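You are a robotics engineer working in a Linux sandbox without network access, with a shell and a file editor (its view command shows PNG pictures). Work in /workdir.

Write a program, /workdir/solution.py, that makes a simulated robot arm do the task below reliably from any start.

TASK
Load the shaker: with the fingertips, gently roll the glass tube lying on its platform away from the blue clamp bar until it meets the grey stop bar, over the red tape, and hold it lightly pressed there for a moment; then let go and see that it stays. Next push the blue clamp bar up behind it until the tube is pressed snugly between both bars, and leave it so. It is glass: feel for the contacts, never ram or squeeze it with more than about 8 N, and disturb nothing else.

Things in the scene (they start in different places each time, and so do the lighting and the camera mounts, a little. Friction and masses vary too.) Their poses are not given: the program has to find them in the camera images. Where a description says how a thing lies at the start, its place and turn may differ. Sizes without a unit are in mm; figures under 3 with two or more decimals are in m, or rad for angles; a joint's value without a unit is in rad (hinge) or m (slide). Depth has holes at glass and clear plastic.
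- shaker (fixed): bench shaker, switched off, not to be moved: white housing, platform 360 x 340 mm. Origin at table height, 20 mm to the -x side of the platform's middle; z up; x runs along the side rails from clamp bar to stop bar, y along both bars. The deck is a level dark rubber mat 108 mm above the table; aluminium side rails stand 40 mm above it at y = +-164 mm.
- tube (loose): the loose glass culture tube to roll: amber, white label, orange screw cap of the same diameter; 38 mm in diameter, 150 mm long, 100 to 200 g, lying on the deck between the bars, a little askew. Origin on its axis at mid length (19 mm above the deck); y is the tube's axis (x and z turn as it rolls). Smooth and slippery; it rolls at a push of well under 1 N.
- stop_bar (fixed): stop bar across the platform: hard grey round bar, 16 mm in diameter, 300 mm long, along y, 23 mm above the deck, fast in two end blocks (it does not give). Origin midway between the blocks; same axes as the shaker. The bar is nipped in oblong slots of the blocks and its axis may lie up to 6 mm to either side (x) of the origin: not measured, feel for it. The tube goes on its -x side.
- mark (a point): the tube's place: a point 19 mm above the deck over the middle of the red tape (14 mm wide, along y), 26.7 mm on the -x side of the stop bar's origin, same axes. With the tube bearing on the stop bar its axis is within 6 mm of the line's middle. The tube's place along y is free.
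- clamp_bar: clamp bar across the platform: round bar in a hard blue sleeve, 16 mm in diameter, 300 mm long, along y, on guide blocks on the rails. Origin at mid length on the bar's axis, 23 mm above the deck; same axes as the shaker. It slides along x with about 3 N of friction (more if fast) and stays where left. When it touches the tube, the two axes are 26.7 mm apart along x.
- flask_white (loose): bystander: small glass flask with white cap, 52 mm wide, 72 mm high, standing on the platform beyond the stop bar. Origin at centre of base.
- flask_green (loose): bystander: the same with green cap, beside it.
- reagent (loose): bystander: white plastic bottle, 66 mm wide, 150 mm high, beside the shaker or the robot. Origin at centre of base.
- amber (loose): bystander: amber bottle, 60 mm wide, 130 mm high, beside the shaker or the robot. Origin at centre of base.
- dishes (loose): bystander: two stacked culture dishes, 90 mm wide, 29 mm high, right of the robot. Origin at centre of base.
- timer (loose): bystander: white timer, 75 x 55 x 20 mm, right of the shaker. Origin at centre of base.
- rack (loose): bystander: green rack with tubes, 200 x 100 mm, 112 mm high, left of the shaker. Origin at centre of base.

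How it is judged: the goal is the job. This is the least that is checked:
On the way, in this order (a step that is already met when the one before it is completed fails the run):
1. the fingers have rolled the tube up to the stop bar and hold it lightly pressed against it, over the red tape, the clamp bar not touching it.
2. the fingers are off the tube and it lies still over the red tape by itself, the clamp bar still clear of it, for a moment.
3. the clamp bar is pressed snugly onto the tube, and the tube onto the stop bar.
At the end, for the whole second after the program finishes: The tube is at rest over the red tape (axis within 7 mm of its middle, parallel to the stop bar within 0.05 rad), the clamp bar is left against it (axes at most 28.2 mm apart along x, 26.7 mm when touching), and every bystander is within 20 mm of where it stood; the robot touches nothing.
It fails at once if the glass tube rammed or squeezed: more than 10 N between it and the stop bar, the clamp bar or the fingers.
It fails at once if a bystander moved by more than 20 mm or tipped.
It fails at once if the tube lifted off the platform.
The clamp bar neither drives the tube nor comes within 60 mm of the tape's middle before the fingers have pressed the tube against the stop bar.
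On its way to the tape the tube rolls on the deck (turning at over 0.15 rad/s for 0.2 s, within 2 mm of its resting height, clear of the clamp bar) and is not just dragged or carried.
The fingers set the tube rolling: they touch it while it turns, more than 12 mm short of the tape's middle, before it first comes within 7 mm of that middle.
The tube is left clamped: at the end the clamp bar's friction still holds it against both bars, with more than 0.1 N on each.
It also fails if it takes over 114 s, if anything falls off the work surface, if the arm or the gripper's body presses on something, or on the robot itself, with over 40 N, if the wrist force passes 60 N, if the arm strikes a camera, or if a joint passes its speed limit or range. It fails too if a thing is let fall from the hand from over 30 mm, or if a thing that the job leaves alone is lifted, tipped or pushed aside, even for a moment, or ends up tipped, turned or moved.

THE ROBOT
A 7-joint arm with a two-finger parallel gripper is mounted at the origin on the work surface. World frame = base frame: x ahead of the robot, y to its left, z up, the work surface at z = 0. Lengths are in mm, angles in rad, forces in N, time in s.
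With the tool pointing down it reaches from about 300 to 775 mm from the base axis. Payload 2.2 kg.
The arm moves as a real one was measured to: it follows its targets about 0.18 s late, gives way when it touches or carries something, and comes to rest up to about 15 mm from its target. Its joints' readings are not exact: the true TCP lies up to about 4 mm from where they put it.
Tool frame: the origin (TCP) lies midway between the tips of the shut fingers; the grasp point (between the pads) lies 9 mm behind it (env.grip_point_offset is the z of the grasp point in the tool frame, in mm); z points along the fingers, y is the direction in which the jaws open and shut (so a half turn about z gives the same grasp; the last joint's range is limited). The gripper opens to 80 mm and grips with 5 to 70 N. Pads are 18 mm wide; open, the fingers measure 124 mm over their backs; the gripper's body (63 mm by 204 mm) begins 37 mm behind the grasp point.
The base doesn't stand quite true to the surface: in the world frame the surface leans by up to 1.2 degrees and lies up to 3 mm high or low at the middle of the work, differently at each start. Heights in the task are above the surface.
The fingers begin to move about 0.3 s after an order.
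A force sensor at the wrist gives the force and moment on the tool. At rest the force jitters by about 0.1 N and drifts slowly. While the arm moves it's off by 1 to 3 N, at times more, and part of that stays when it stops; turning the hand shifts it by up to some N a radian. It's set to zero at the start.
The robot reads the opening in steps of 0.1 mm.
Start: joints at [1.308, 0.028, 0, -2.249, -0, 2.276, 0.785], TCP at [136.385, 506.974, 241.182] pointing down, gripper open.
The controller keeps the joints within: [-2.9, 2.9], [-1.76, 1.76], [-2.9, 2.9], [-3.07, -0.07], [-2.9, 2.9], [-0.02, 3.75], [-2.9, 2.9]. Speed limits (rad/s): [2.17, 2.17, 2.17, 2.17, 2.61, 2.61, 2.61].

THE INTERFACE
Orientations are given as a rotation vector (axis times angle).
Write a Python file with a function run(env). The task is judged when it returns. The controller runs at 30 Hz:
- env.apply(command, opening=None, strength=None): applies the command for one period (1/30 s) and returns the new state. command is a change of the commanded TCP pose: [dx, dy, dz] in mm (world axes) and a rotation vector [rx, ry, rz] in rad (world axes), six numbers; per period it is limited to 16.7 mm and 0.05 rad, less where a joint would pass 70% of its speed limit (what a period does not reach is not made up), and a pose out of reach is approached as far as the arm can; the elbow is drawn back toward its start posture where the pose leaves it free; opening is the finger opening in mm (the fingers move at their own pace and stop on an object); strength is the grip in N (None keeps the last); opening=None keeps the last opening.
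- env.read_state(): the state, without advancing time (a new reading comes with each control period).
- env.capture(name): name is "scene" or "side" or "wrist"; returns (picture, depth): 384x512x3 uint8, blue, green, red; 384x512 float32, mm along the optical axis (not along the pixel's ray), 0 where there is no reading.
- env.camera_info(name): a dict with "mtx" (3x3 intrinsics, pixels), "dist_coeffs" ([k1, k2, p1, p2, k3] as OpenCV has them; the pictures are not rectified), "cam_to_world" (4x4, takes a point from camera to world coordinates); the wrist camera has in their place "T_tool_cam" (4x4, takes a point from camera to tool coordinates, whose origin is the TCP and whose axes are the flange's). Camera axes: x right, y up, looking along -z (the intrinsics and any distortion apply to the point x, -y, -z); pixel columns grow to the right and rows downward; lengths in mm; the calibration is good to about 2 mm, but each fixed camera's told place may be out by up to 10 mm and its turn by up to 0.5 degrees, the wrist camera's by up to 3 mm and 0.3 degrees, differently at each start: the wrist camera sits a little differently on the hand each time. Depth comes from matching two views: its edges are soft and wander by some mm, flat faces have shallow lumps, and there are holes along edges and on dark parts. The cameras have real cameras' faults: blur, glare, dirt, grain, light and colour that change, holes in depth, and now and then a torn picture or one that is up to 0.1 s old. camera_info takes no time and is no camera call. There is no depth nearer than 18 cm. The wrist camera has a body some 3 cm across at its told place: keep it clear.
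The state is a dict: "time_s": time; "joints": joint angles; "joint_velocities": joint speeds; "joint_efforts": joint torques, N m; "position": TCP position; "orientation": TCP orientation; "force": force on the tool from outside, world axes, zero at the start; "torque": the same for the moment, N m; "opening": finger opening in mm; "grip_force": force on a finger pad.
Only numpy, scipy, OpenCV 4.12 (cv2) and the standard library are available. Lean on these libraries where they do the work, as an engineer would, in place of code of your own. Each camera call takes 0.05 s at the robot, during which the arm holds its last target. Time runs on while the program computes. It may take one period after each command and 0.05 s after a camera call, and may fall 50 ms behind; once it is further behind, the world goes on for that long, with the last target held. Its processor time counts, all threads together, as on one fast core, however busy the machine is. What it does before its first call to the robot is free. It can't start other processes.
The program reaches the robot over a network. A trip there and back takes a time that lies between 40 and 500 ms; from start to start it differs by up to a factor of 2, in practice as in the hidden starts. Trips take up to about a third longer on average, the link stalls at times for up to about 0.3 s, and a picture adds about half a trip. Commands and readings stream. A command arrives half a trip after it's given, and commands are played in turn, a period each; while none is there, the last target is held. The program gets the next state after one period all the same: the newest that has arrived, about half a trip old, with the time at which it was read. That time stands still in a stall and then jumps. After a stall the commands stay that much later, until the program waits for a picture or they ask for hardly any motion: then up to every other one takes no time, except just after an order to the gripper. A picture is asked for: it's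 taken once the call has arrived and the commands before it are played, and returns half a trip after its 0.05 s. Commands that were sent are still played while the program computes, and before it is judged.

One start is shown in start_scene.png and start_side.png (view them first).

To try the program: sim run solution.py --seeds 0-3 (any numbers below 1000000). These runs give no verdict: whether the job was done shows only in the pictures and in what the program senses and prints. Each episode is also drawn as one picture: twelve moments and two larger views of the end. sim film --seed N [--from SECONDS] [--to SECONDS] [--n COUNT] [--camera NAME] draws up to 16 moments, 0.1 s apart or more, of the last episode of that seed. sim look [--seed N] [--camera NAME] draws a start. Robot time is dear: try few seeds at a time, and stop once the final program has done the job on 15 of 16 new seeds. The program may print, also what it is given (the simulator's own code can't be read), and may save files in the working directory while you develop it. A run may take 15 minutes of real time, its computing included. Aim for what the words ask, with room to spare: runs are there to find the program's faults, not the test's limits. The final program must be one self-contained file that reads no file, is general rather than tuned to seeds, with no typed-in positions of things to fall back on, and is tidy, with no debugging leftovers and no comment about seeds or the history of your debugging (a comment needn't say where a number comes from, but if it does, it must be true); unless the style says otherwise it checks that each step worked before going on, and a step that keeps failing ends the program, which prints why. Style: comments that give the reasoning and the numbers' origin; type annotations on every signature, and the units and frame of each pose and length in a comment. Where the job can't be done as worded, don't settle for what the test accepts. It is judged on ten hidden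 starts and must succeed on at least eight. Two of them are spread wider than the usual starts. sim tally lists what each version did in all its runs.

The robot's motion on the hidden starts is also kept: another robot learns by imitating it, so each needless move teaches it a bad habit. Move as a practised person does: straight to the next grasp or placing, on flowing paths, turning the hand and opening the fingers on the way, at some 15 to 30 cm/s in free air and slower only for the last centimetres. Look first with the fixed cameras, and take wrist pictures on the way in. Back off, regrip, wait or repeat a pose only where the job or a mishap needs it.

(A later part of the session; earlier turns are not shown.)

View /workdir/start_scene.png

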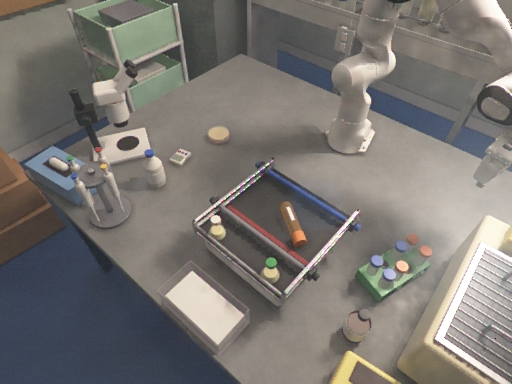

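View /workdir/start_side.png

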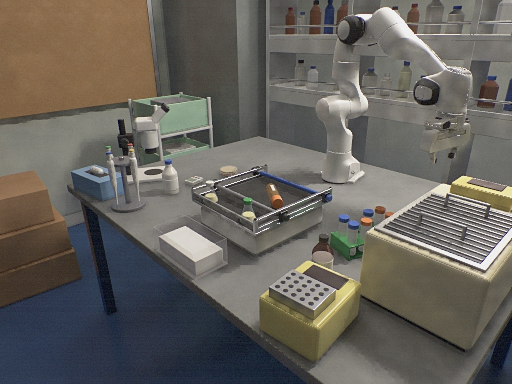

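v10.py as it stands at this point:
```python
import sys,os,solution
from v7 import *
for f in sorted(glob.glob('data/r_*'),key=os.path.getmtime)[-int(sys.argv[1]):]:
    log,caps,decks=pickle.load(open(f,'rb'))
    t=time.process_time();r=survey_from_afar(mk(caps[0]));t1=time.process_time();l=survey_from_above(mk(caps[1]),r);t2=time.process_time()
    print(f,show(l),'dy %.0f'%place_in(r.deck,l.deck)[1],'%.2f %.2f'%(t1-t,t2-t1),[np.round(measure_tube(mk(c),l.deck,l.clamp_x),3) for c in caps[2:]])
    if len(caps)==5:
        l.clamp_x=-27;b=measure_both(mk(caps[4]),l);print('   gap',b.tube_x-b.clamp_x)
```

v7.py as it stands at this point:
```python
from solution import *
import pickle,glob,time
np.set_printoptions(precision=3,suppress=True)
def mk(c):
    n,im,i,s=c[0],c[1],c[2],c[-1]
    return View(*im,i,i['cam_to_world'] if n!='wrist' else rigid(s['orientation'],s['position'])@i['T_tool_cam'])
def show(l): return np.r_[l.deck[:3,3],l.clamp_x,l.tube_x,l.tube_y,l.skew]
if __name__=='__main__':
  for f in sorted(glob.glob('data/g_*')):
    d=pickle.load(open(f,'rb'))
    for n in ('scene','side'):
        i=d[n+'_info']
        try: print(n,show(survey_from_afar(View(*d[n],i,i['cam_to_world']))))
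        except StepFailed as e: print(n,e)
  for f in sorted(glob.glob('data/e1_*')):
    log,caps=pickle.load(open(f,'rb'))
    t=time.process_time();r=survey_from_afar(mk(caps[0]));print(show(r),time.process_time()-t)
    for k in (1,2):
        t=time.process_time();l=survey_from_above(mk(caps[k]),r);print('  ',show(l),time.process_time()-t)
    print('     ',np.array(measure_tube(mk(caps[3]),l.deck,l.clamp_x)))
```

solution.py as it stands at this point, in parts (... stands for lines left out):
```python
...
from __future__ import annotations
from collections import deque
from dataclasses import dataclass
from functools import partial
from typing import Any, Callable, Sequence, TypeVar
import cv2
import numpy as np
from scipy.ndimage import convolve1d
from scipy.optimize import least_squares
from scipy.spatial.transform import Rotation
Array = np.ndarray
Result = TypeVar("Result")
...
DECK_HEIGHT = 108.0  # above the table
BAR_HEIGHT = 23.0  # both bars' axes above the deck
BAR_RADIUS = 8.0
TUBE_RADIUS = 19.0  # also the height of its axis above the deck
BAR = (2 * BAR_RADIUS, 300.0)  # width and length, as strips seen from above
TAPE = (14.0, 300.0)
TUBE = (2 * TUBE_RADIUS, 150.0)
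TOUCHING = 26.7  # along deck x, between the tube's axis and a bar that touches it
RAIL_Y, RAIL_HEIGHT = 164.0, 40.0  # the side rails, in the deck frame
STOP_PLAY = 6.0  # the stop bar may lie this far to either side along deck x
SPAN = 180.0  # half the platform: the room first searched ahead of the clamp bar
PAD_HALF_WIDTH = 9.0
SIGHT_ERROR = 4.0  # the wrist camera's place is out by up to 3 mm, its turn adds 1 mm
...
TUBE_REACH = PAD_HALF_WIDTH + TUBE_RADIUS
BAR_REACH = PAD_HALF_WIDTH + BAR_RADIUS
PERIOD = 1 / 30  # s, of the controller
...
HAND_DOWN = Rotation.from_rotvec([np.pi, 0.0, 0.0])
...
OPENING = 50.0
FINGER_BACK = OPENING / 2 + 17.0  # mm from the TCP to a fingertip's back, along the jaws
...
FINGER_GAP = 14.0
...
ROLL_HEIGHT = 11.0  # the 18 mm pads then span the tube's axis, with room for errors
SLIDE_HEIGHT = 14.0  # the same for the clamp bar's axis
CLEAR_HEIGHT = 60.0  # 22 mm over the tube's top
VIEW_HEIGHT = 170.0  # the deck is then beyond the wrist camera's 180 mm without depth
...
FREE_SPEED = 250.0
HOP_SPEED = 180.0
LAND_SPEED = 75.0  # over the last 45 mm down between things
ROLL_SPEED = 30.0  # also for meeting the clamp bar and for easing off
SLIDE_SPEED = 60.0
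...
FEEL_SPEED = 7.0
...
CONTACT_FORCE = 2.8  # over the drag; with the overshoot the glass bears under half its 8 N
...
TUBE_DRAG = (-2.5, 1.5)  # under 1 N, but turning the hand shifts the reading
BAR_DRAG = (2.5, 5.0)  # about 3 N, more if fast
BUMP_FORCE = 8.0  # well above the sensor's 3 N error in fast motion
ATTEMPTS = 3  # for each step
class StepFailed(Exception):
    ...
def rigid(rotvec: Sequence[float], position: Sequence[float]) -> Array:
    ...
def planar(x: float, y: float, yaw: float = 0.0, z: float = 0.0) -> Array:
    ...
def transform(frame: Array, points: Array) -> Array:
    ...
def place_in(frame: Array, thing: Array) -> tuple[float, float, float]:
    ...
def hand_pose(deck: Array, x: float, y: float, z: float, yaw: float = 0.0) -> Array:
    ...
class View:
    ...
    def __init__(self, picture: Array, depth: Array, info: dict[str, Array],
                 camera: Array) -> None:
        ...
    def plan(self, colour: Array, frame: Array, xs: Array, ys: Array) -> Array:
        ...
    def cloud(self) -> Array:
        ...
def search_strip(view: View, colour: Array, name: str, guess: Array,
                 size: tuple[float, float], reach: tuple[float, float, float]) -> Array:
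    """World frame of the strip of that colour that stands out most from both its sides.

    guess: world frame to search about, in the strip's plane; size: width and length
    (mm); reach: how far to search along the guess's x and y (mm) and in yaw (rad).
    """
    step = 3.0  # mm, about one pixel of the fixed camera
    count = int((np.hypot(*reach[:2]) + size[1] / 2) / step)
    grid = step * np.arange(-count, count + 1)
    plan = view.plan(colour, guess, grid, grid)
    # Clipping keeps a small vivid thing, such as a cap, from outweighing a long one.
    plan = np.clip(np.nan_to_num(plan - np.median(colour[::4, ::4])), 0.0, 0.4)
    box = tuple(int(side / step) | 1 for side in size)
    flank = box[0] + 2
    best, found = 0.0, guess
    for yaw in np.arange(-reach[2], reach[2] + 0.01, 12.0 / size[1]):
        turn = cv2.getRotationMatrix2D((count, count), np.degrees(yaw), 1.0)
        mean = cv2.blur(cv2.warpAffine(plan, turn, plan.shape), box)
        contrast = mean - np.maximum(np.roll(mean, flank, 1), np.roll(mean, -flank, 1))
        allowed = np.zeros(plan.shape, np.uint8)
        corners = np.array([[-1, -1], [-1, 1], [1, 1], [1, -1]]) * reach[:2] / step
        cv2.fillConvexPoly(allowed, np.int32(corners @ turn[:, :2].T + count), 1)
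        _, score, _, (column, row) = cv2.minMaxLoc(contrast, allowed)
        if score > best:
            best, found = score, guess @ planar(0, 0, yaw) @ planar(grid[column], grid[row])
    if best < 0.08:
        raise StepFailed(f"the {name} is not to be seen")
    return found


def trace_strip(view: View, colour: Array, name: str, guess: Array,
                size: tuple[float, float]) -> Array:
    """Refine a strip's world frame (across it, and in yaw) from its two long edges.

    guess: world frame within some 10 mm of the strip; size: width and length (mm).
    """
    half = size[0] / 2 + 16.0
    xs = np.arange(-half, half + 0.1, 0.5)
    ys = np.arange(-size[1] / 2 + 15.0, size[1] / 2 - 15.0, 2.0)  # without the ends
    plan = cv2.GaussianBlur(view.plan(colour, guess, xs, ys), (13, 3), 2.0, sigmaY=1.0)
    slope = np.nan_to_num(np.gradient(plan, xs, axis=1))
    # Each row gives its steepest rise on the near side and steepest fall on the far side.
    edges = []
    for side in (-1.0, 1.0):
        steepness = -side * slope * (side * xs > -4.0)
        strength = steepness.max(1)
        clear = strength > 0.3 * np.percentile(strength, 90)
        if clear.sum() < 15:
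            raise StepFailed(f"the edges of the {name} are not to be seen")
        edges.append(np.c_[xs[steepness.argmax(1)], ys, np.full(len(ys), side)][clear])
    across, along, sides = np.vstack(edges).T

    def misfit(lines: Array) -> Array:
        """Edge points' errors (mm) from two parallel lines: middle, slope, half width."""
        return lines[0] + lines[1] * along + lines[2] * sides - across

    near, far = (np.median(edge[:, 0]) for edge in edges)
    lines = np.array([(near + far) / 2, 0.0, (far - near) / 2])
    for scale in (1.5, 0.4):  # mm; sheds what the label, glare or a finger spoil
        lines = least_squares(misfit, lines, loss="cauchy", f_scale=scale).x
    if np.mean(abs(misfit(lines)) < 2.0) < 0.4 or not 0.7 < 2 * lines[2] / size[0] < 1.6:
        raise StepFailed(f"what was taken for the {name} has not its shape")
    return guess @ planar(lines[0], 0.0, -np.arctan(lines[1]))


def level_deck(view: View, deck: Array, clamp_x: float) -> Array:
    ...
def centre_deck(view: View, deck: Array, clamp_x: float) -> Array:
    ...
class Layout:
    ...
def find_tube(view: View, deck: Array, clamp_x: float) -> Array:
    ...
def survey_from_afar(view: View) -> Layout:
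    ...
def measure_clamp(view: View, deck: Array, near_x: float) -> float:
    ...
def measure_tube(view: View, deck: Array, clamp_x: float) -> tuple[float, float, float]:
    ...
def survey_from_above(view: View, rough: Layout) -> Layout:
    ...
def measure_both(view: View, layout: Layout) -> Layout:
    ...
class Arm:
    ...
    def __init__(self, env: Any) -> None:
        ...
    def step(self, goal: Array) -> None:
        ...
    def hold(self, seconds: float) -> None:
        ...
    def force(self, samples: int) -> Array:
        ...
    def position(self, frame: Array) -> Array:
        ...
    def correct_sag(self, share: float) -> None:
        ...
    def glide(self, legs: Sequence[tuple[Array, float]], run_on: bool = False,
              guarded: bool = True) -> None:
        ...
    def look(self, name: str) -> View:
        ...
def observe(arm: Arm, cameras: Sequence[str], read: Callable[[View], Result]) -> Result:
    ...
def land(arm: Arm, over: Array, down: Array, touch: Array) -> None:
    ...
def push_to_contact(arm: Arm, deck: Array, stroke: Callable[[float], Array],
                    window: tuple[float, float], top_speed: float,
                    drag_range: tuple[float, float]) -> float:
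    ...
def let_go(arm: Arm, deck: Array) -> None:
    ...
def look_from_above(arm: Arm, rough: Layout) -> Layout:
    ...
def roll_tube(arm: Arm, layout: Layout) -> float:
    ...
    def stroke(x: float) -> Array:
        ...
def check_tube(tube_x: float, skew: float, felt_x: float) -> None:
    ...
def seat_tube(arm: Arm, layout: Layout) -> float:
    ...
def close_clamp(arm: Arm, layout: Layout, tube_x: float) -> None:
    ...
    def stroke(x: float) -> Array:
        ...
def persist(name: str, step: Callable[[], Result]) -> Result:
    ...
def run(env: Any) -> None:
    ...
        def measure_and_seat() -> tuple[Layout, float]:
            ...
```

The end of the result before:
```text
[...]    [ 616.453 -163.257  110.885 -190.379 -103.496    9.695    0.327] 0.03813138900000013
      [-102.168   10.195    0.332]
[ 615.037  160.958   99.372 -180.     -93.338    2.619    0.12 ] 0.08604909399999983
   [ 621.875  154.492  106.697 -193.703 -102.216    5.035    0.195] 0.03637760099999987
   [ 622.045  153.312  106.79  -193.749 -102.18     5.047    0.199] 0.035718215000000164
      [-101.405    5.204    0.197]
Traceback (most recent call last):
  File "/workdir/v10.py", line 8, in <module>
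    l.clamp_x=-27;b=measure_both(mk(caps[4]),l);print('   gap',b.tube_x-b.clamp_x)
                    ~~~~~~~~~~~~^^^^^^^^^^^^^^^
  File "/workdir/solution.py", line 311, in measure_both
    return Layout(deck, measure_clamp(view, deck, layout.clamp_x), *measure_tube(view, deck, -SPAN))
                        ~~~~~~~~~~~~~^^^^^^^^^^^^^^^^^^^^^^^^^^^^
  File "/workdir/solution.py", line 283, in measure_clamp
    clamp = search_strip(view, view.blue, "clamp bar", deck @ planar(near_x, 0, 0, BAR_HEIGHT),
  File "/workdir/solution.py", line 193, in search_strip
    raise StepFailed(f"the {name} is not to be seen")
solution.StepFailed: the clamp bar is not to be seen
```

```bash
cd /workdir; sed 's/^    if best < 0.08:/    print("      score",name,round(best,2))\n    if best < 0.08:/; s/^    if np.mean(abs(misfit/    print("      fit",name,np.mean(abs(misfit(lines)) < 2.0).round(2),(2*lines[2]\/size[0]).round(2))\n&/' solution.py > /tmp/solution.py; cp v7.py v10.py /tmp/; python3 /tmp/v10.py 4 > /tmp/o; grep -v '^      ' /tmp/o; grep '^      ' /tmp/o | sort | uniq | awk '{k=$1" "$2; $1="";$2=""; a[k]=a[k]" |"$0} END{for(k in a)print k,a[k]}'
```

```text
data/r_10831_3785.pkl [ 620.685  160.81   110.053 -166.112  -79.481  -24.894   -0.434] dy 12 0.09 0.04 [array([ -6.139, -47.963,   0.003]), array([ -5.462, -47.935,   0.003]), array([ -6.256, -50.97 ,   0.008])]
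   gap 26.336707056154523
data/r_11015_4269.pkl [ 628.27    97.423  108.683 -191.862  -82.675   21.161   -0.296] dy 10 0.10 0.04 [array([2.646, 0.943, 0.003]), array([3.09 , 0.961, 0.003]), array([ 3.043, -2.044,  0.003])]
   gap 26.541662162995408
data/r_10945_3856.pkl [ 621.547  156.448  107.105 -193.671 -102.202    5.034    0.195] dy -6 0.10 0.03 [array([-0.17 , 20.151, -0.009]), array([ 0.402, 20.128, -0.008]), array([-0.281, 20.155, -0.005])]
   gap 26.374101318171483
data/r_10891_4008.pkl [ 616.521 -136.592  107.242 -188.179 -109.348  -53.209    0.111] dy -17 0.09 0.04 [array([ -4.318, -41.443,   0.005]), array([ -3.673, -44.42 ,   0.004]), array([ -4.377, -41.446,  -0.001])]
   gap 25.678027971896768
fit red  |  tape 0.99 1.13 |  tape 0.99 1.15 |  tape 1.0 1.13 |  tape 1.0 1.19
fit clamp  |  bar 0.73 1.32 |  bar 0.94 1.27 |  bar 0.95 1.37 |  bar 0.98 1.41 |  bar 0.99 0.98 |  bar 1.0 0.99 |  bar 1.0 1.01 |  bar 1.0 1.02
score clamp  |  bar 0.19 |  bar 0.2 |  bar 0.24 |  bar 0.25 |  bar 0.26 |  bar 0.3 |  bar 0.31 |  bar 0.32 |  bar 0.34
fit tube  |  0.77 0.97 |  0.77 0.98 |  0.77 1.11 |  0.78 1.08 |  0.78 1.11 |  0.79 1.11 |  0.97 1.01 |  1.0 0.99 |  1.0 1.0 |  1.0 1.02 |  1.0 1.03
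score tube  |  0.18 |  0.19 |  0.2 |  0.21 |  0.24 |  0.26 |  0.27 |  0.28 |  0.29 |  0.3
score red  |  tape 0.31 |  tape 0.33 |  tape 0.37 |  tape 0.38
```

```bash
cd /workdir; sed -i 's/size\[0\] < 1.6:/size[0] < 1.9:/' solution.py; cat > v11.py <<'E'
import sys,os
from v7 import *
for f in sorted(glob.glob('data/r_*'),key=os.path.getmtime)[-int(sys.argv[1]):]:
    log,caps,decks=pickle.load(open(f,'rb'))
    l=survey_from_above(mk(caps[1]),survey_from_afar(mk(caps[0])))
    W=np.array([s['position'] for p,s in log]);t=np.array([s['time_s'] for p,s in log]);P=transform(np.linalg.inv(l.deck),W)
    n=np.array([np.cos(l.skew),np.sin(l.skew)]);o=[]
    for h in (38,28,19):
        i,j=np.nonzero((P[:-1,2]>h)&(P[1:,2]<=h))[0][:2]+1
        o+=[(np.array([l.tube_x,l.tube_y])-P[i,:2])@n-28,l.clamp_x-17-P[j,0]]
    print(f,np.round(o,1),'minz',P[:,2].min().round(1))
E
python3 v11.py 4; cat solution.py; awk 'length>100' solution.py
```

```text
data/r_10831_3785.pkl [15.5 14.3 14.6 14.9 13.4 15. ] minz 10.0
data/r_11015_4269.pkl [14.3 14.8 13.6 15.3 12.5 15.2] minz 9.2
data/r_10945_3856.pkl [13.7 14.  13.7 14.7 13.5 14.4] minz 9.5
data/r_10891_4008.pkl [14.5 14.6 14.5 15.  14.5 15.1] minz 10.0
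"""Load the shaker: roll the glass tube up to the stop bar, then clamp it.

The fixed camera finds the platform and a wrist picture on the way in measures
it.  The two fingertips, spread along the tube, come down behind it, roll it
forward and square it up on the stop bar, and feel for that contact.  After a
look to see that the tube stays, they push the clamp bar up in the same way.

Units: mm, rad, N, s.  Frames (4x4 matrices, local point -> parent point):
  world  the robot's base frame.
  deck   origin on the rubber mat at the middle of the red tape, x from the
         clamp bar to the stop bar, y along the bars, z the mat's normal.
  strip  x across, y along a bar, the tape or the tube.
A "hand pose" is a 6-vector in the world frame: the TCP's position, then the
rotation vector that turns the hand away from HAND_DOWN.
"""
from __future__ import annotations

from collections import deque
from dataclasses import dataclass
from functools import partial
from typing import Any, Callable, Sequence, TypeVar

import cv2
import numpy as np
from scipy.ndimage import convolve1d
from scipy.optimize import least_squares
from scipy.spatial.transform import Rotation

Array = np.ndarray
Result = TypeVar("Result")

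# Sizes from the task description (mm).
DECK_HEIGHT = 108.0  # above the table
BAR_HEIGHT = 23.0  # both bars' axes above the deck
BAR_RADIUS = 8.0
TUBE_RADIUS = 19.0  # also the height of its axis above the deck
BAR = (2 * BAR_RADIUS, 300.0)  # width and length, as strips seen from above
TAPE = (14.0, 300.0)
TUBE = (2 * TUBE_RADIUS, 150.0)
TOUCHING = 26.7  # along deck x, between the tube's axis and a bar that touches it
RAIL_Y, RAIL_HEIGHT = 164.0, 40.0  # the side rails, in the deck frame
STOP_PLAY = 6.0  # the stop bar may lie this far to either side along deck x
SPAN = 180.0  # half the platform: the room first searched ahead of the clamp bar
PAD_HALF_WIDTH = 9.0
SIGHT_ERROR = 4.0  # the wrist camera's place is out by up to 3 mm, its turn adds 1 mm

# From the TCP to the axis of the thing that the pads' edges push (mm, along the push).
TUBE_REACH = PAD_HALF_WIDTH + TUBE_RADIUS
BAR_REACH = PAD_HALF_WIDTH + BAR_RADIUS

PERIOD = 1 / 30  # s, of the controller
# Fingers down, jaws along world y, wrist camera on the +x side of the hand.
HAND_DOWN = Rotation.from_rotvec([np.pi, 0.0, 0.0])

# Two fingertips this far apart (mm) square the tube up and stay on its straight part.
OPENING = 50.0
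FINGER_BACK = OPENING / 2 + 17.0  # mm from the TCP to a fingertip's back, along the jaws
# Free room (mm) in front of the pads as they come down behind a thing.  It covers
# SIGHT_ERROR and the 4 to 5 mm by which the arm was measured to stop short.
FINGER_GAP = 14.0

# TCP heights above the deck (mm).
ROLL_HEIGHT = 11.0  # the 18 mm pads then span the tube's axis, with room for errors
SLIDE_HEIGHT = 14.0  # the same for the clamp bar's axis
CLEAR_HEIGHT = 60.0  # 22 mm over the tube's top
VIEW_HEIGHT = 170.0  # the deck is then beyond the wrist camera's 180 mm without depth

# Speeds (mm/s).
FREE_SPEED = 250.0
HOP_SPEED = 180.0
LAND_SPEED = 75.0  # over the last 45 mm down between things
ROLL_SPEED = 30.0  # also for meeting the clamp bar and for easing off
SLIDE_SPEED = 60.0
# Against a stop the arm was measured to be a spring of 0.75 N/mm, and the force to
# go on rising for 0.3 s after the commands end: this speed overshoots by under 2 N.
FEEL_SPEED = 7.0

# Forces (N).
CONTACT_FORCE = 2.8  # over the drag; with the overshoot the glass bears under half its 8 N
# The least and most that the sensor should show while a load moves freely.
TUBE_DRAG = (-2.5, 1.5)  # under 1 N, but turning the hand shifts the reading
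BAR_DRAG = (2.5, 5.0)  # about 3 N, more if fast
BUMP_FORCE = 8.0  # well above the sensor's 3 N error in fast motion

ATTEMPTS = 3  # for each step


class StepFailed(Exception):
    """A step did not work; the message says why."""


# --------------------------------------------------------------------------- geometry

def rigid(rotvec: Sequence[float], position: Sequence[float]) -> Array:
    """4x4 frame from a rotation vector (rad) and a position (mm) in its parent."""
    frame = np.eye(4)
    frame[:3, :3] = Rotation.from_rotvec(rotvec).as_matrix()
    frame[:3, 3] = position
    return frame


def planar(x: float, y: float, yaw: float = 0.0, z: float = 0.0) -> Array:
    """4x4 frame at (x, y, z) mm in its parent, turned by yaw rad about z."""
    return rigid([0.0, 0.0, yaw], [x, y, z])


def transform(frame: Array, points: Array) -> Array:
    """Points (..., 3) in mm, from a frame into its parent."""
    return points @ frame[:3, :3].T + frame[:3, 3]


def place_in(frame: Array, thing: Array) -> tuple[float, float, float]:
    """x, y (mm) and yaw (rad) of one world frame as seen from another."""
    local = np.linalg.inv(frame) @ thing
    return local[0, 3], local[1, 3], np.arctan2(local[1, 0], local[0, 0])


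def hand_pose(deck: Array, x: float, y: float, z: float, yaw: float = 0.0) -> Array:
    """Hand pose (world) with the TCP at x, y, z mm, pushing along yaw rad, in the deck frame."""
    frame = deck @ planar(x, y, yaw, z)
    return np.r_[frame[:3, 3], Rotation.from_matrix(frame[:3, :3]).as_rotvec()]


# ------------------------------------------------------------------------- perception

class View:
    """One picture, as colour contrasts that can be sampled on any plane."""

    def __init__(self, picture: Array, depth: Array, info: dict[str, Array],
                 camera: Array) -> None:
        """camera: the camera's frame in the world (mm); depth in mm."""
        self.matrix, self.distortion = info["mtx"], info["dist_coeffs"]
        self.depth = depth
        # OpenCV's camera axes are the given ones with y and z reversed.
        self.camera = camera @ np.diag([1.0, -1.0, -1.0, 1.0])
        # In differences of logarithms, exposure cancels and the light's colour is a
        # constant, which the searches below cancel in turn by comparing neighbours.
        # The 15 grey levels keep the grain of the dark mat from blowing up.
        smooth = cv2.GaussianBlur(picture.astype(np.float32), (0, 0), 0.8)
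        blue, green, red = cv2.split(np.log(smooth + 15.0))
        self.blue = blue - red  # the clamp bar
        self.amber = green - blue  # the tube and its cap, but not the tape
        self.red = red - green - np.maximum(self.amber - np.median(self.amber[::4, ::4]), 0)

    def plan(self, colour: Array, frame: Array, xs: Array, ys: Array) -> Array:
        """A colour on the grid ys by xs (mm) of a world frame's z = 0; NaN out of view."""
        local = np.linalg.inv(self.camera) @ frame
        # The homography from a grid cell (column, row, 1) to its place before the camera.
        grid_to_ray = local[:3, [0, 1, 3]] @ [[xs[1] - xs[0], 0.0, xs[0]],
                                              [0.0, ys[1] - ys[0], ys[0]],
                                              [0.0, 0.0, 1.0]]
        u, v = cv2.initUndistortRectifyMap(self.matrix, self.distortion,
                                           np.linalg.inv(grid_to_ray), np.eye(3),
                                           (len(xs), len(ys)), cv2.CV_32FC1)
        return cv2.remap(colour, u, v, cv2.INTER_LINEAR, borderValue=np.nan)

    def cloud(self) -> Array:
        """World points (mm) of every third depth reading each way."""
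        rows, columns = (3 * index for index in np.nonzero(self.depth[::3, ::3] > 0))
        pixels = np.c_[columns, rows].astype(np.float32)[:, None]
        rays = cv2.undistortPoints(pixels, self.matrix, self.distortion)[:, 0]
        depth = self.depth[rows, columns][:, None]
        return transform(self.camera, np.c_[rays * depth, depth])


def search_strip(view: View, colour: Array, name: str, guess: Array,
                 size: tuple[float, float], reach: tuple[float, float, float]) -> Array:
    """World frame of the strip of that colour that stands out most from both its sides.

    guess: world frame to search about, in the strip's plane; size: width and length
    (mm); reach: how far to search along the guess's x and y (mm) and in yaw (rad).
    """
    step = 3.0  # mm, about one pixel of the fixed camera
    count = int((np.hypot(*reach[:2]) + size[1] / 2) / step)
    grid = step * np.arange(-count, count + 1)
    plan = view.plan(colour, guess, grid, grid)
    # Clipping keeps a small vivid thing, such as a cap, from outweighing a long one.
    plan = np.clip(np.nan_to_num(plan - np.median(colour[::4, ::4])), 0.0, 0.4)
    box = tuple(int(side / step) | 1 for side in size)
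    flank = box[0] + 2
    best, found = 0.0, guess
    for yaw in np.arange(-reach[2], reach[2] + 0.01, 12.0 / size[1]):
        turn = cv2.getRotationMatrix2D((count, count), np.degrees(yaw), 1.0)
        mean = cv2.blur(cv2.warpAffine(plan, turn, plan.shape), box)
        contrast = mean - np.maximum(np.roll(mean, flank, 1), np.roll(mean, -flank, 1))
        allowed = np.zeros(plan.shape, np.uint8)
        corners = np.array([[-1, -1], [-1, 1], [1, 1], [1, -1]]) * reach[:2] / step
        cv2.fillConvexPoly(allowed, np.int32(corners @ turn[:, :2].T + count), 1)
        _, score, _, (column, row) = cv2.minMaxLoc(contrast, allowed)
        if score > best:
            best, found = score, guess @ planar(0, 0, yaw) @ planar(grid[column], grid[row])
    if best < 0.08:
        raise StepFailed(f"the {name} is not to be seen")
    return found


def trace_strip(view: View, colour: Array, name: str, guess: Array,
                size: tuple[float, float]) -> Array:
    """Refine a strip's world frame (across it, and in yaw) from its two long edges.

    guess: world frame within some 10 mm of the strip; size: width and length (mm).
    """
    half = size[0] / 2 + 16.0
    xs = np.arange(-half, half + 0.1, 0.5)
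    ys = np.arange(-size[1] / 2 + 15.0, size[1] / 2 - 15.0, 2.0)  # without the ends
    plan = cv2.GaussianBlur(view.plan(colour, guess, xs, ys), (13, 3), 2.0, sigmaY=1.0)
    slope = np.nan_to_num(np.gradient(plan, xs, axis=1))
    # Each row gives its steepest rise on the near side and steepest fall on the far side.
    edges = []
    for side in (-1.0, 1.0):
        steepness = -side * slope * (side * xs > -4.0)
        strength = steepness.max(1)
        clear = strength > 0.3 * np.percentile(strength, 90)
        if clear.sum() < 15:
            raise StepFailed(f"the edges of the {name} are not to be seen")
        edges.append(np.c_[xs[steepness.argmax(1)], ys, np.full(len(ys), side)][clear])
    across, along, sides = np.vstack(edges).T

    def misfit(lines: Array) -> Array:
        """Edge points' errors (mm) from two parallel lines: middle, slope, half width."""
        return lines[0] + lines[1] * along + lines[2] * sides - across

    near, far = (np.median(edge[:, 0]) for edge in edges)
    lines = np.array([(near + far) / 2, 0.0, (far - near) / 2])
    for scale in (1.5, 0.4):  # mm; sheds what the label, glare or a finger spoil
        lines = least_squares(misfit, lines, loss="cauchy", f_scale=scale).x
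    if np.mean(abs(misfit(lines)) < 2.0) < 0.4 or not 0.7 < 2 * lines[2] / size[0] < 1.9:
        raise StepFailed(f"what was taken for the {name} has not its shape")
    return guess @ planar(lines[0], 0.0, -np.arctan(lines[1]))


def level_deck(view: View, deck: Array, clamp_x: float) -> Array:
    """The deck frame (world), moved onto the mat as depth shows it between the bars."""
    points = transform(np.linalg.inv(deck), view.cloud())
    x, y, z = points.T
    points = points[(x > clamp_x + 30) & (x < 0) & (abs(y) < 120) & (abs(z) < 30)]
    if len(points) < 60:
        raise StepFailed("there is too little depth on the deck")
    terms = np.c_[points[:, :2], np.ones(len(points))]
    plane = np.array([0.0, 0.0, np.median(points[:, 2])])
    for tolerance in (8.0, 5.0, 3.0):  # mm; sheds the cap, the label and soft edges
        flat = abs(terms @ plane - points[:, 2]) < tolerance
        plane = np.linalg.lstsq(terms[flat], points[flat, 2], rcond=None)[0]
    return deck @ rigid([plane[1], -plane[0], 0.0], [0.0, 0.0, plane[2]])


def centre_deck(view: View, deck: Array, clamp_x: float) -> Array:
    """The deck frame (world), slid along y to midway between the side rails if one shows."""
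    x, y, z = transform(np.linalg.inv(deck), view.cloud()).T
    off = abs(y) - RAIL_Y
    rail = (x > clamp_x + 30) & (x < 0) & (abs(off) < 40) & (abs(z - RAIL_HEIGHT) < 6)
    return deck @ planar(0.0, np.median((np.sign(y) * off)[rail])) if rail.sum() > 100 else deck


@dataclass
class Layout:
    """Where things are."""
    deck: Array  # the deck frame in the world (mm)
    clamp_x: float  # mm, the clamp bar's axis in the deck frame
    tube_x: float  # mm, the tube's middle in the deck frame
    tube_y: float
    skew: float  # rad, from deck x to the way the tube rolls


def find_tube(view: View, deck: Array, clamp_x: float) -> Array:
    """Rough world frame of the tube, anywhere between the bars."""
    return search_strip(view, view.amber, "tube", deck @ planar(clamp_x / 2, 0, 0, TUBE_RADIUS),
                        TUBE, (-clamp_x / 2 + STOP_PLAY + 4, 100.0, 1.0))


def survey_from_afar(view: View) -> Layout:
    """The layout to some 15 mm from a fixed camera, wherever the shaker is in reach."""
    # The arm reaches from 300 to 775 mm; the clamp bar is the platform's nearer end.
    in_reach = planar(500.0, 0.0, 0.0, DECK_HEIGHT + BAR_HEIGHT)
    clamp = search_strip(view, view.blue, "clamp bar", in_reach, BAR, (230.0, 350.0, 0.8))
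    # The stop bar can hide the tape from here, so the deck's origin is provisional.
    deck = level_deck(view, clamp @ planar(SPAN, 0, 0, -BAR_HEIGHT), -SPAN)
    return Layout(deck, -SPAN, *place_in(deck, find_tube(view, deck, -SPAN)))


def measure_clamp(view: View, deck: Array, near_x: float) -> float:
    """Deck x (mm) of the clamp bar's axis, known to lie within 30 mm of near_x."""
    clamp = search_strip(view, view.blue, "clamp bar", deck @ planar(near_x, 0, 0, BAR_HEIGHT),
                         BAR, (30.0, 6.0, 0.0))
    return place_in(deck, trace_strip(view, view.blue, "clamp bar", clamp, BAR))[0]


def measure_tube(view: View, deck: Array, clamp_x: float) -> tuple[float, float, float]:
    """The tube's x, y (mm) and skew (rad) in the deck frame."""
    tube = trace_strip(view, -view.blue, "tube", find_tube(view, deck, clamp_x), TUBE)
    return place_in(deck, tube)


def survey_from_above(view: View, rough: Layout) -> Layout:
    """The layout from a wrist picture, whose errors the fingers largely share."""
    deck = level_deck(view, rough.deck, rough.clamp_x)
    # The table leans by 0.021 rad at most; far more than that means spoilt depth.
    if np.hypot(*deck[:2, 2]) > 0.06 or abs(deck[2, 3] - DECK_HEIGHT) > 20.0:
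< truncated lines 303-314 >
...= layout.deck
    return Layout(deck, measure_clamp(view, deck, layout.clamp_x), *measure_tube(view, deck, -SPAN))


# ----------------------------------------------------------------------------- motion

class Arm:
    """Streams hand poses to the robot and keeps its latest readings."""

    def __init__(self, env: Any) -> None:
        self.env = env
        self.state = env.read_state()
        turn = Rotation.from_rotvec(self.state["orientation"]) * HAND_DOWN.inv()
        self.goal = np.r_[self.state["position"], turn.as_rotvec()]  # hand pose last asked for
        self.sent = self.goal.copy()  # the same with the lift added
        self.lift = 0.0  # mm along world z, added to make up for the arm's sag
        self.forces = deque([self.state["force"]], maxlen=30)  # N, world, the last second's
        self.fresh = True  # False while the link stalls

    def step(self, goal: Array) -> None:
        """Ask for a hand pose for one period."""
        send = goal + [0.0, 0.0, self.lift, 0.0, 0.0, 0.0]
        turn = Rotation.from_rotvec(send[3:]) * Rotation.from_rotvec(self.sent[3:]).inv()
        state = self.env.apply(np.r_[send[:3] - self.sent[:3], turn.as_rotvec()], OPENING)
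        self.fresh = state["time_s"] > self.state["time_s"]
        if self.fresh:
            self.forces.append(state["force"])
        self.goal, self.sent, self.state = goal, send, state

    def hold(self, seconds: float) -> None:
        """Keep still."""
        for _ in range(round(seconds / PERIOD)):
            self.step(self.goal)

    def force(self, samples: int) -> Array:
        """Mean of the last force readings (N, world)."""
        return np.mean(list(self.forces)[-samples:], axis=0)

    def position(self, frame: Array) -> Array:
        """The TCP's measured position (mm) in a world frame."""
        return transform(np.linalg.inv(frame), self.state["position"])

    def correct_sag(self, share: float) -> None:
        """Add a share of the present height error to the lift."""
        self.lift += share * (self.goal[2] - self.state["position"][2])

    def glide(self, legs: Sequence[tuple[Array, float]], run_on: bool = False,
              guarded: bool = True) -> None:
        """Flow through legs of (hand pose, mm/s), and stop at the end unless run_on.

        The guard against bumps is for moves that start with no load on the hand.
        """
        poses = np.array([self.goal] + [pose for pose, _ in legs])
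        moves = np.diff(poses, axis=0)
        travel = np.linalg.norm(moves[:, :3], axis=1) / [speed for _, speed in legs]
        turning = np.linalg.norm(moves[:, 3:], axis=1) / 0.9  # rad/s; the limit is 1.5
        seconds = np.maximum(np.maximum(travel, turning), PERIOD)
        knots = np.r_[0.0, np.cumsum(seconds)]
        # Half a second's smoothing rounds the corners and the changes of speed.
        window = np.hanning(17)
        margin = len(window) // 2 * PERIOD
        times = np.arange(-margin, knots[-1] + margin + PERIOD, PERIOD)
        path = np.column_stack([np.interp(times, knots, column) for column in poses.T])
        if run_on:
            path += np.outer(np.maximum(times - knots[-1], 0.0), moves[-1] / seconds[-1])
        path = convolve1d(path, window / window.sum(), axis=0, mode="nearest")
        zero = self.force(10)
        for pose in path[times <= knots[-1]] if run_on else path:
            self.step(pose)
            if guarded and np.linalg.norm(self.force(4) - zero) > BUMP_FORCE:
                raise StepFailed("the hand bumped into something")

    def look(self, name: str) -> View:
        """Take a picture with the named camera."""
        picture, depth = self.env.capture(name)
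        info = self.env.camera_info(name)
        self.state = self.env.read_state()
        if name != "wrist":
            return View(picture, depth, info, info["cam_to_world"])
        tool = rigid(self.state["orientation"], self.state["position"])
        return View(picture, depth, info, tool @ info["T_tool_cam"])


def observe(arm: Arm, cameras: Sequence[str], read: Callable[[View], Result]) -> Result:
    """What read makes of a picture; the later cameras are used only if one is spoilt."""
    for name in cameras[:-1]:
        try:
            return read(arm.look(name))
        except StepFailed as failure:
            print(f"Looking again: {failure}.")
    return read(arm.look(cameras[-1]))


def land(arm: Arm, over: Array, down: Array, touch: Array) -> None:
    """Come down behind a thing and run on up to it; all three are hand poses (world)."""
    try:
        arm.glide([(over, HOP_SPEED), (down, LAND_SPEED), (touch, ROLL_SPEED)], run_on=True)
    except StepFailed:
        arm.glide([(arm.goal + [0.0, 0.0, CLEAR_HEIGHT, 0.0, 0.0, 0.0], HOP_SPEED)],
                  guarded=False)
        raise


def push_to_contact(arm: Arm, deck: Array, stroke: Callable[[float], Array],
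                    window: tuple[float, float], top_speed: float,
                    drag_range: tuple[float, float]) -> float:
    """Push on along deck x until the load meets a stop, and hold it pressed there.

    stroke: the hand pose for a TCP x; window: the first and last TCP x at which the
    stop may be met; top_speed in mm/s; drag_range: the force (N) that moving the load
    may take.  Returns the TCP's x at the stop.  All x in mm, deck frame.
    """
    first, last = window
    x = transform(np.linalg.inv(deck), arm.goal[:3])[0]
    forward = deck[:3, 0]
    zero = arm.force(12)
    speed, drag = ROLL_SPEED, max(drag_range[0], 0.0)
    while True:
        here = arm.position(deck)[0]
        load = (zero - arm.force(4)) @ forward
        if here < first:
            # Short of the stop, the load is friction and the sensor's drift: learn it,
            # over about 0.2 s, and take only more than its most for a jam.
            drag += 0.15 * (np.clip(load, *drag_range) - drag)
        allowance = drag_range[1] if here < first else drag
        pressed = load - allowance
        if pressed > CONTACT_FORCE:
            arm.hold(1.2)
            pressed = (zero - arm.force(12)) @ forward - allowance
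            if pressed < 0.75 * CONTACT_FORCE:  # a stop keeps up the force, a snag does not
                continue
            print(f"Pressed with {pressed:.1f} N over {allowance:.1f} N of drag.")
            return arm.position(deck)[0]
        if here > last or x > last + 30.0:
            raise StepFailed("no stop was felt where one should be")
        # Easing off as the force builds keeps the overshoot small even on a slow link.
        feeling = FEEL_SPEED * (1.0 - max(pressed, 0.0) / (1.5 * CONTACT_FORCE))
        # Brake so as to creep through the window; the arm trails its target by over 4 mm.
        braking = min(feeling + 3.0 * max(first + 3.0 - x, 0.0), top_speed)
        speed = min(feeling if pressed > 0.0 else braking, speed + 3.0)
        if arm.fresh or x < first - 10.0:  # near the stop, never advance without readings
            x += speed * PERIOD
        if here < first and load < TUBE_DRAG[1]:  # under more load the pads stick in height
            arm.correct_sag(PERIOD)  # a time constant of 1 s is steady with 0.5 s of delay
        arm.step(stroke(x))


def let_go(arm: Arm, deck: Array) -> None:
    """Ease the fingers back off their load and up clear of it, ready for a picture."""
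    x = arm.position(deck)[0]  # mm, deck frame: where the load holds the hand back
    _, y, z = transform(np.linalg.inv(deck), arm.goal[:3])
    yaw = place_in(deck, rigid(arm.goal[3:], arm.goal[:3]))[2]
    # The first leg unwinds the arm's spring, so that rising rubs nothing along.
    arm.glide([(hand_pose(deck, x - 7.0, y, z + 2.0, yaw), ROLL_SPEED),
               (hand_pose(deck, x - 15.0, y, z + 16.0, yaw), LAND_SPEED),
               (hand_pose(deck, x - 18.0, y, CLEAR_HEIGHT, yaw), HOP_SPEED)], guarded=False)
    arm.hold(0.3)  # the arm follows 0.18 s late and a picture may be 0.1 s old


# ---------------------------------------------------------------------------- the job

def look_from_above(arm: Arm, rough: Layout) -> Layout:
    """Fly in over the tube, already turned to it, and measure the platform."""
    # From 120 mm past the clamp bar, the wrist camera takes in that bar and the tape.
    arm.glide([(hand_pose(rough.deck, rough.clamp_x + 120.0, rough.tube_y, VIEW_HEIGHT,
                          rough.skew), FREE_SPEED)])
    arm.hold(0.2)
    layout = observe(arm, ["wrist"] * ATTEMPTS, partial(survey_from_above, rough=rough))
    arm.correct_sag(1.0)
    print(f"Tube {-layout.tube_x:.0f} mm short of the tape, {layout.skew:+.2f} rad askew; "
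          f"clamp bar {-layout.clamp_x:.0f} mm short.")
    return layout


def roll_tube(arm: Arm, layout: Layout) -> float:
    """Roll the tube onto the stop bar, press it and let go; returns its felt deck x (mm)."""
    deck, skew = layout.deck, layout.skew
    cos, sin = np.cos(skew), np.sin(skew)
    middle = np.array([layout.tube_x, layout.tube_y])  # mm, deck frame, as are all below
    heading = np.array([cos, sin])

    # Come down square behind the tube, the rearmost finger at least 6 mm off the clamp bar.
    rear_x = layout.tube_x - (TUBE_REACH + PAD_HALF_WIDTH) * cos - FINGER_BACK * abs(sin)
    gap = min(FINGER_GAP, (rear_x - layout.clamp_x - BAR_RADIUS - 6.0) / cos)
    if gap < 0.0:
        raise StepFailed("there is no room for the fingers between the clamp bar and the tube")
    landing = middle - (TUBE_REACH + gap) * heading
    touch = middle - TUBE_REACH * heading

    # A skewed tube rolls straight along its heading until its leading end meets the stop
    # bar, then swings about that end.  The hand follows it sideways and turns square on
    # the way, so that it is the finger at the trailing end that swings it round.
    pivot = 65.0  # from the middle: between the cap's rim (75) and the round end's centre (56)
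    free_run = max(TOUCHING * (1.0 - cos) - pivot * abs(sin) - layout.tube_x, 0.0)
    end_y = layout.tube_y + free_run * sin / cos + np.sign(skew) * pivot * (1.0 - cos)
    end_y = np.clip(end_y, -75.0, 75.0)  # the side rails keep the tube within this
    first = -TUBE_REACH - STOP_PLAY - SIGHT_ERROR
    last = -TUBE_REACH + STOP_PLAY + 2 * SIGHT_ERROR

    def stroke(x: float) -> Array:
        """Hand pose (world) for the TCP at deck x (mm)."""
        done = np.clip((x - touch[0]) / max(first - touch[0], 10.0), 0.0, 1.0)
        y = end_y + (touch[1] - end_y) * (1.0 - done) ** 1.3
        return hand_pose(deck, x, y, ROLL_HEIGHT, skew * (1.0 + np.cos(np.pi * done)) / 2)

    # The arm was measured to sag up to 4 mm more on the way down than when it pushes.
    land(arm, hand_pose(deck, *landing, CLEAR_HEIGHT, skew),
         hand_pose(deck, *landing, ROLL_HEIGHT + 3.0, skew), stroke(touch[0]))
    try:
        return TUBE_REACH + push_to_contact(arm, deck, stroke, (first, last),
                                            ROLL_SPEED, TUBE_DRAG)
    finally:
        let_go(arm, deck)


def check_tube(tube_x: float, skew: float, felt_x: float) -> None:
    """Fail unless the tube, seen at deck x (mm) and skew (rad), lies on the stop bar."""
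    # The task allows 7 mm and 0.05 rad; tape and tube are seen to within 2 mm of each other.
    if abs(tube_x) > 7.0 + 2.0 or abs(skew) > 0.05:
        raise StepFailed(f"the tube lies {tube_x:+.1f} mm and {skew:+.3f} rad off the tape")
    if tube_x < felt_x - SIGHT_ERROR - 2.0:
        raise StepFailed(f"the tube has rolled back by {felt_x - tube_x:.1f} mm")


def seat_tube(arm: Arm, layout: Layout) -> float:
    """Roll the tube home, let go and see that it stays; returns its felt deck x (mm)."""
    felt_x = roll_tube(arm, layout)
    read = partial(measure_tube, deck=layout.deck, clamp_x=layout.clamp_x)
    earlier_x, _, _ = observe(arm, ["wrist"] * ATTEMPTS, read)
    tube_x, _, skew = observe(arm, ["wrist"] * ATTEMPTS, read)
    print(f"Tube felt at {felt_x:+.1f} mm from the tape's middle, seen at {earlier_x:+.1f} "
          f"and then {tube_x:+.1f} mm, {skew:+.3f} rad askew.")
    if abs(tube_x - earlier_x) > 2.0:  # mm; more than the pictures' scatter
        raise StepFailed("the tube is still moving")
    check_tube(tube_x, skew, felt_x)
    return felt_x


def close_clamp(arm: Arm, layout: Layout, tube_x: float) -> None:
    """Push the clamp bar onto the tube, felt at deck x (mm), and check the result."""
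    deck = layout.deck
    # Within 45 mm of the middle, the 204 mm long gripper body stays inside the rails.
    y = np.clip(arm.position(deck)[1], -45.0, 45.0)
    touch_x = layout.clamp_x - BAR_REACH
    # The same pads felt the tube, so this place is good to about a millimetre.
    snug_x = tube_x - TOUCHING - BAR_REACH

    def stroke(x: float) -> Array:
        """Hand pose (world) for the TCP at deck x (mm)."""
        return hand_pose(deck, x, y, SLIDE_HEIGHT)

    land(arm, hand_pose(deck, touch_x - FINGER_GAP, y, CLEAR_HEIGHT),
         stroke(touch_x - FINGER_GAP), stroke(touch_x))
    try:
        stop_x = push_to_contact(arm, deck, stroke, (snug_x - 2.0, snug_x + 6.0),
                                 SLIDE_SPEED, BAR_DRAG)
    finally:
        # The bar stays where it is left, which is where another attempt must find it.
        layout.clamp_x = max(layout.clamp_x, arm.position(deck)[0] + BAR_REACH)
        let_go(arm, deck)
    felt_gap = tube_x - (stop_x + BAR_REACH)
    seen = observe(arm, ["wrist"] * ATTEMPTS, partial(measure_both, layout=layout))
    seen_gap = seen.tube_x - seen.clamp_x
    print(f"Axes {felt_gap:.1f} mm apart by feel and {seen_gap:.1f} mm by sight; tube "
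          f"{seen.tube_x:+.1f} mm from the tape's middle, {seen.skew:+.3f} rad askew.")
    check_tube(seen.tube_x, seen.skew, tube_x)
    if min(felt_gap, seen_gap) > TOUCHING + 1.5:  # the task's allowance
        raise StepFailed("the clamp bar stopped short of the tube")


def persist(name: str, step: Callable[[], Result]) -> Result:
    """Do a step, again if it fails, and give up after ATTEMPTS failures."""
    for _ in range(ATTEMPTS):
        try:
            return step()
        except StepFailed as failure:
            print(f"Could not {name}: {failure}.")
    raise StepFailed(f"could not {name} in {ATTEMPTS} attempts")


def run(env: Any) -> None:
    """Load the shaker, or print why that could not be done."""
    arm = Arm(env)
    try:
        rough = observe(arm, ["scene", "scene", "side"], survey_from_afar)

        def measure_and_seat() -> tuple[Layout, float]:
            """The measured layout, and the seated tube's deck x (mm)."""
            layout = look_from_above(arm, rough)
            return layout, seat_tube(arm, layout)

        layout, tube_x = persist("seat the tube", measure_and_seat)
        persist("close the clamp", partial(close_clamp, arm, layout, tube_x))
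    except StepFailed as failure:
        print(f"Stopped: {failure}.")
    else:
        print("Done: the tube is clamped over the tape.")
```

```bash
cd /workdir; python3 - <<'E'
s=open('solution.py').read()
def rep(a,b):
    global s
    assert s.count(a)==1,a
    s=s.replace(a,b)
rep('''    def correct_sag(self, share: float) -> None:
        """Add a share of the present height error to the lift."""
        self.lift += share * (self.goal[2] - self.state["position"][2])
''','''    def correct_sag(self, share: float, most: float) -> None:
        """Add a share of the present height error, taken as at most so many mm, to the lift."""
        self.lift += share * np.clip(self.goal[2] - self.state["position"][2], -most, most)
''')
rep('''            arm.correct_sag(PERIOD)  # a time constant of 1 s is steady with 0.5 s of delay
''','''            # A time constant of 1 s is steady with 0.5 s of delay.  An error of more
            # than 3 mm is mostly a late reading from the way down.
            arm.correct_sag(PERIOD, 3.0)
''')
rep("    arm.correct_sag(1.0)\n","    arm.correct_sag(1.0, 15.0)  # at rest, the arm is up to 15 mm off its target\n")
rep('''        speed = min(feeling if pressed > 0.0 else braking, speed + 3.0)
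''','''        # An unexpected load brings the speed down at once; it comes back up gradually.
        speed = min(np.interp(pressed, [0.0, 0.7], [braking, feeling]), speed + 3.0)
''')
rep("the glass bears under half its 8 N","the glass bears about half its 8 N")
rep('''# Against a stop the arm was measured to be a spring of 0.75 N/mm, and the force to
# go on rising for 0.3 s after the commands end: this speed overshoots by under 2 N.
''','''# Against a stop the arm was measured to be a spring of about 0.75 N/mm that overshoots
# by 0.3 s of travel after a force is read: under 2 N at this speed.
''')
rep("# The task allows 7 mm and 0.05 rad; tape and tube are seen to within 2 mm of each other.","# The task allows 7 mm and 0.05 rad; 2 mm more are for the error between two pictures.")
rep('''    """Roll the tube home, let go''','''    """Roll the tube home, let go''')
rep('''the 204 mm long gripper body stays inside the rails.
''','''the 204 mm long gripper body stays inside the rails.
''')
rep("    deck = layout.deck\n    # Within 45","    deck = layout.deck  # all x and y below are in this frame (mm)\n    # Within 45")
open('solution.py','w').write(s)
E
sim run solution.py --seeds 100-107 | cut -c1-200
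```

```text
seed 100: ran (30.87 s, 0.06 s of it while the program computed)
  peaks (forces smoothed over 0.04 s; joint_speed as a share of its limit): {'wrist_N': 7.92, 'joint_speed': 0.29}
  printed:
    Tube 103 mm short of the tape, -0.69 rad askew; clamp bar 210 mm short.
    Pressed with 3.7 N over 0.5 N of drag.
    Tube felt at +1.7 mm from the tape's middle, seen at +0.4 and then +1.2 mm, +0.007 rad askew.
    Pressed with 3.7 N over 3.1 N of drag.
    Axes 26.4 mm apart by feel and 26.9 mm by sight; tube +0.8 mm from the tape's middle, +0.012 rad askew.
    Done: the tube is clamped over the tape.
seed 101: ran (29.94 s, 0.06 s of it while the program computed)
  peaks (forces smoothed over 0.04 s; joint_speed as a share of its limit): {'wrist_N': 7.93, 'joint_speed': 0.31}
  printed:
    Tube 106 mm short of the tape, -0.40 rad askew; clamp bar 190 mm short.
    Pressed with 3.4 N over -0.2 N of drag.
    Tube felt at +5.2 mm from the tape's middle, seen at +3.9 and then +4.6 mm, +0.002 rad askew.
    Pressed with 3.5 N over 3.2 N of drag.
    Axes 26.2 mm apart by feel and 26.2 mm by sight; tube +4.0 mm from the tape's middle, +0.001 rad askew.
    Done: the tube is clamped over the tape.
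seed 102: ran (29.44 s, 0.06 s of it while the program computed)
  peaks (forces smoothed over 0.04 s; joint_speed as a share of its limit): {'wrist_N': 7.74, 'joint_speed': 0.31}
  printed:
    Tube 94 mm short of the tape, -0.02 rad askew; clamp bar 199 mm short.
    Pressed with 3.6 N over 0.1 N of drag.
    Tube felt at +3.5 mm from the tape's middle, seen at +5.3 and then +6.0 mm, -0.002 rad askew.
    Pressed with 3.4 N over 3.0 N of drag.
    Axes 26.2 mm apart by feel and 26.1 mm by sight; tube +4.7 mm from the tape's middle, +0.003 rad askew.
    Done: the tube is clamped over the tape.
seed 103: ran (28.88 s, 0.06 s of it while the program computed)
  peaks (forces smoothed over 0.04 s; joint_speed as a share of its limit): {'wrist_N': 8.77, 'joint_speed': 0.3}
  printed:
    Tube 95 mm short of the tape, +0.26 rad askew; clamp bar 198 mm short.
    Pressed with 3.4 N over 0.2 N of drag.
    Tube felt at +2.1 mm from the tape's middle, seen at +0.0 and then +0.9 mm, +0.001 rad askew.
    Pressed with 4.3 N over 3.2 N of drag.
    Axes 26.4 mm apart by feel and 26.2 mm by sight; tube +0.3 mm from the tape's middle, +0.001 rad askew.
    Done: the tube is clamped over the tape.
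seed 104: ran (28.47 s, 0.05 s of it while the program computed)
  peaks (forces smoothed over 0.04 s; joint_speed as a share of its limit): {'wrist_N': 7.94, 'joint_speed': 0.29}
  printed:
    Tube 84 mm short of the tape, -0.12 rad askew; clamp bar 180 mm short.
    Pressed with 3.3 N over 0.2 N of drag.
    Tube felt at +1.1 mm from the tape's middle, seen at -0.4 and then +0.1 mm, +0.002 rad askew.
    Pressed with 3.5 N over 3.0 N of drag.
    Axes 26.4 mm apart by feel and 26.4 mm by sight; tube -0.1 mm from the tape's middle, +0.003 rad askew.
    Done: the tube is clamped over the tape.
seed 105: ran (9.17 s, 0.06 s of it while the program computed)
  peaks (forces smoothed over 0.04 s; joint_speed as a share of its limit): {'wrist_N': 1.37, 'joint_speed': 0.22}
  printed:
    Looking again: what was taken for the clamp bar has not its shape.
    Looking again: what was taken for the clamp bar has not its shape.
    Could not seat the tube: what was taken for the clamp bar has not its shape.
    Looking again: what was taken for the clamp bar has not its shape.
    Looking again: what was taken for the clamp bar has not its shape.
    Could not seat the tube: what was taken for the clamp bar has not its shape.
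    Looking again: what was taken for the clamp bar has not its shape.
    Looking again: what was taken for the clamp bar has not its shape.
    Could not seat the tube: what was taken for the clamp bar has not its shape.
    Stopped: could not seat the tube in 3 attempts.
seed 106: ran (29.4 s, 0.06 s of it while the program computed)
  peaks (forces smoothed over 0.04 s; joint_speed as a share of its limit): {'wrist_N': 8.73, 'joint_speed': 0.31}
  printed:
    Tube 87 mm short of the tape, -0.88 rad askew; clamp bar 211 mm short.
    Pressed with 3.7 N over -0.1 N of drag.
    Tube felt at -3.0 mm from the tape's middle, seen at -2.5 and then -1.9 mm, +0.006 rad askew.
    Pressed with 4.4 N over 3.2 N of drag.
    Axes 26.1 mm apart by feel and 26.1 mm by sight; tube -2.7 mm from the tape's middle, +0.004 rad askew.
    Done: the tube is clamped over the tape.
seed 107: ran (26.27 s, 0.06 s of it while the program computed)
  peaks (forces smoothed over 0.04 s; joint_speed as a share of its limit): {'wrist_N': 7.88, 'joint_speed': 0.29}
  printed:
    Tube 51 mm short of the tape, +0.04 rad askew; clamp bar 180 mm short.
    Pressed with 3.7 N over -0.1 N of drag.
    Tube felt at -5.5 mm from the tape's middle, seen at -5.7 and then -5.3 mm, +0.007 rad askew.
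    Pressed with 3.6 N over 3.2 N of drag.
    Axes 26.5 mm apart by feel and 26.3 mm by sight; tube -5.6 mm from the tape's middle, +0.004 rad askew.
    Done: the tube is clamped over the tape.
seed 100 drawn, picture: /workdir/pics/film_28_100.png
seed 101 drawn, picture: /workdir/pics/film_28_101.png
seed 102 drawn, picture: /workdir/pics/film_28_102.png
seed 103 drawn, picture: /workdir/pics/film_28_103.png
seed 104 drawn, picture: /workdir/pics/film_28_104.png
seed 105 drawn, picture: /workdir/pics/film_28_105.png
seed 106 drawn, picture: /workdir/pics/film_28_106.png
seed 107 drawn, picture: /workdir/pics/film_28_107.png
8 run
```

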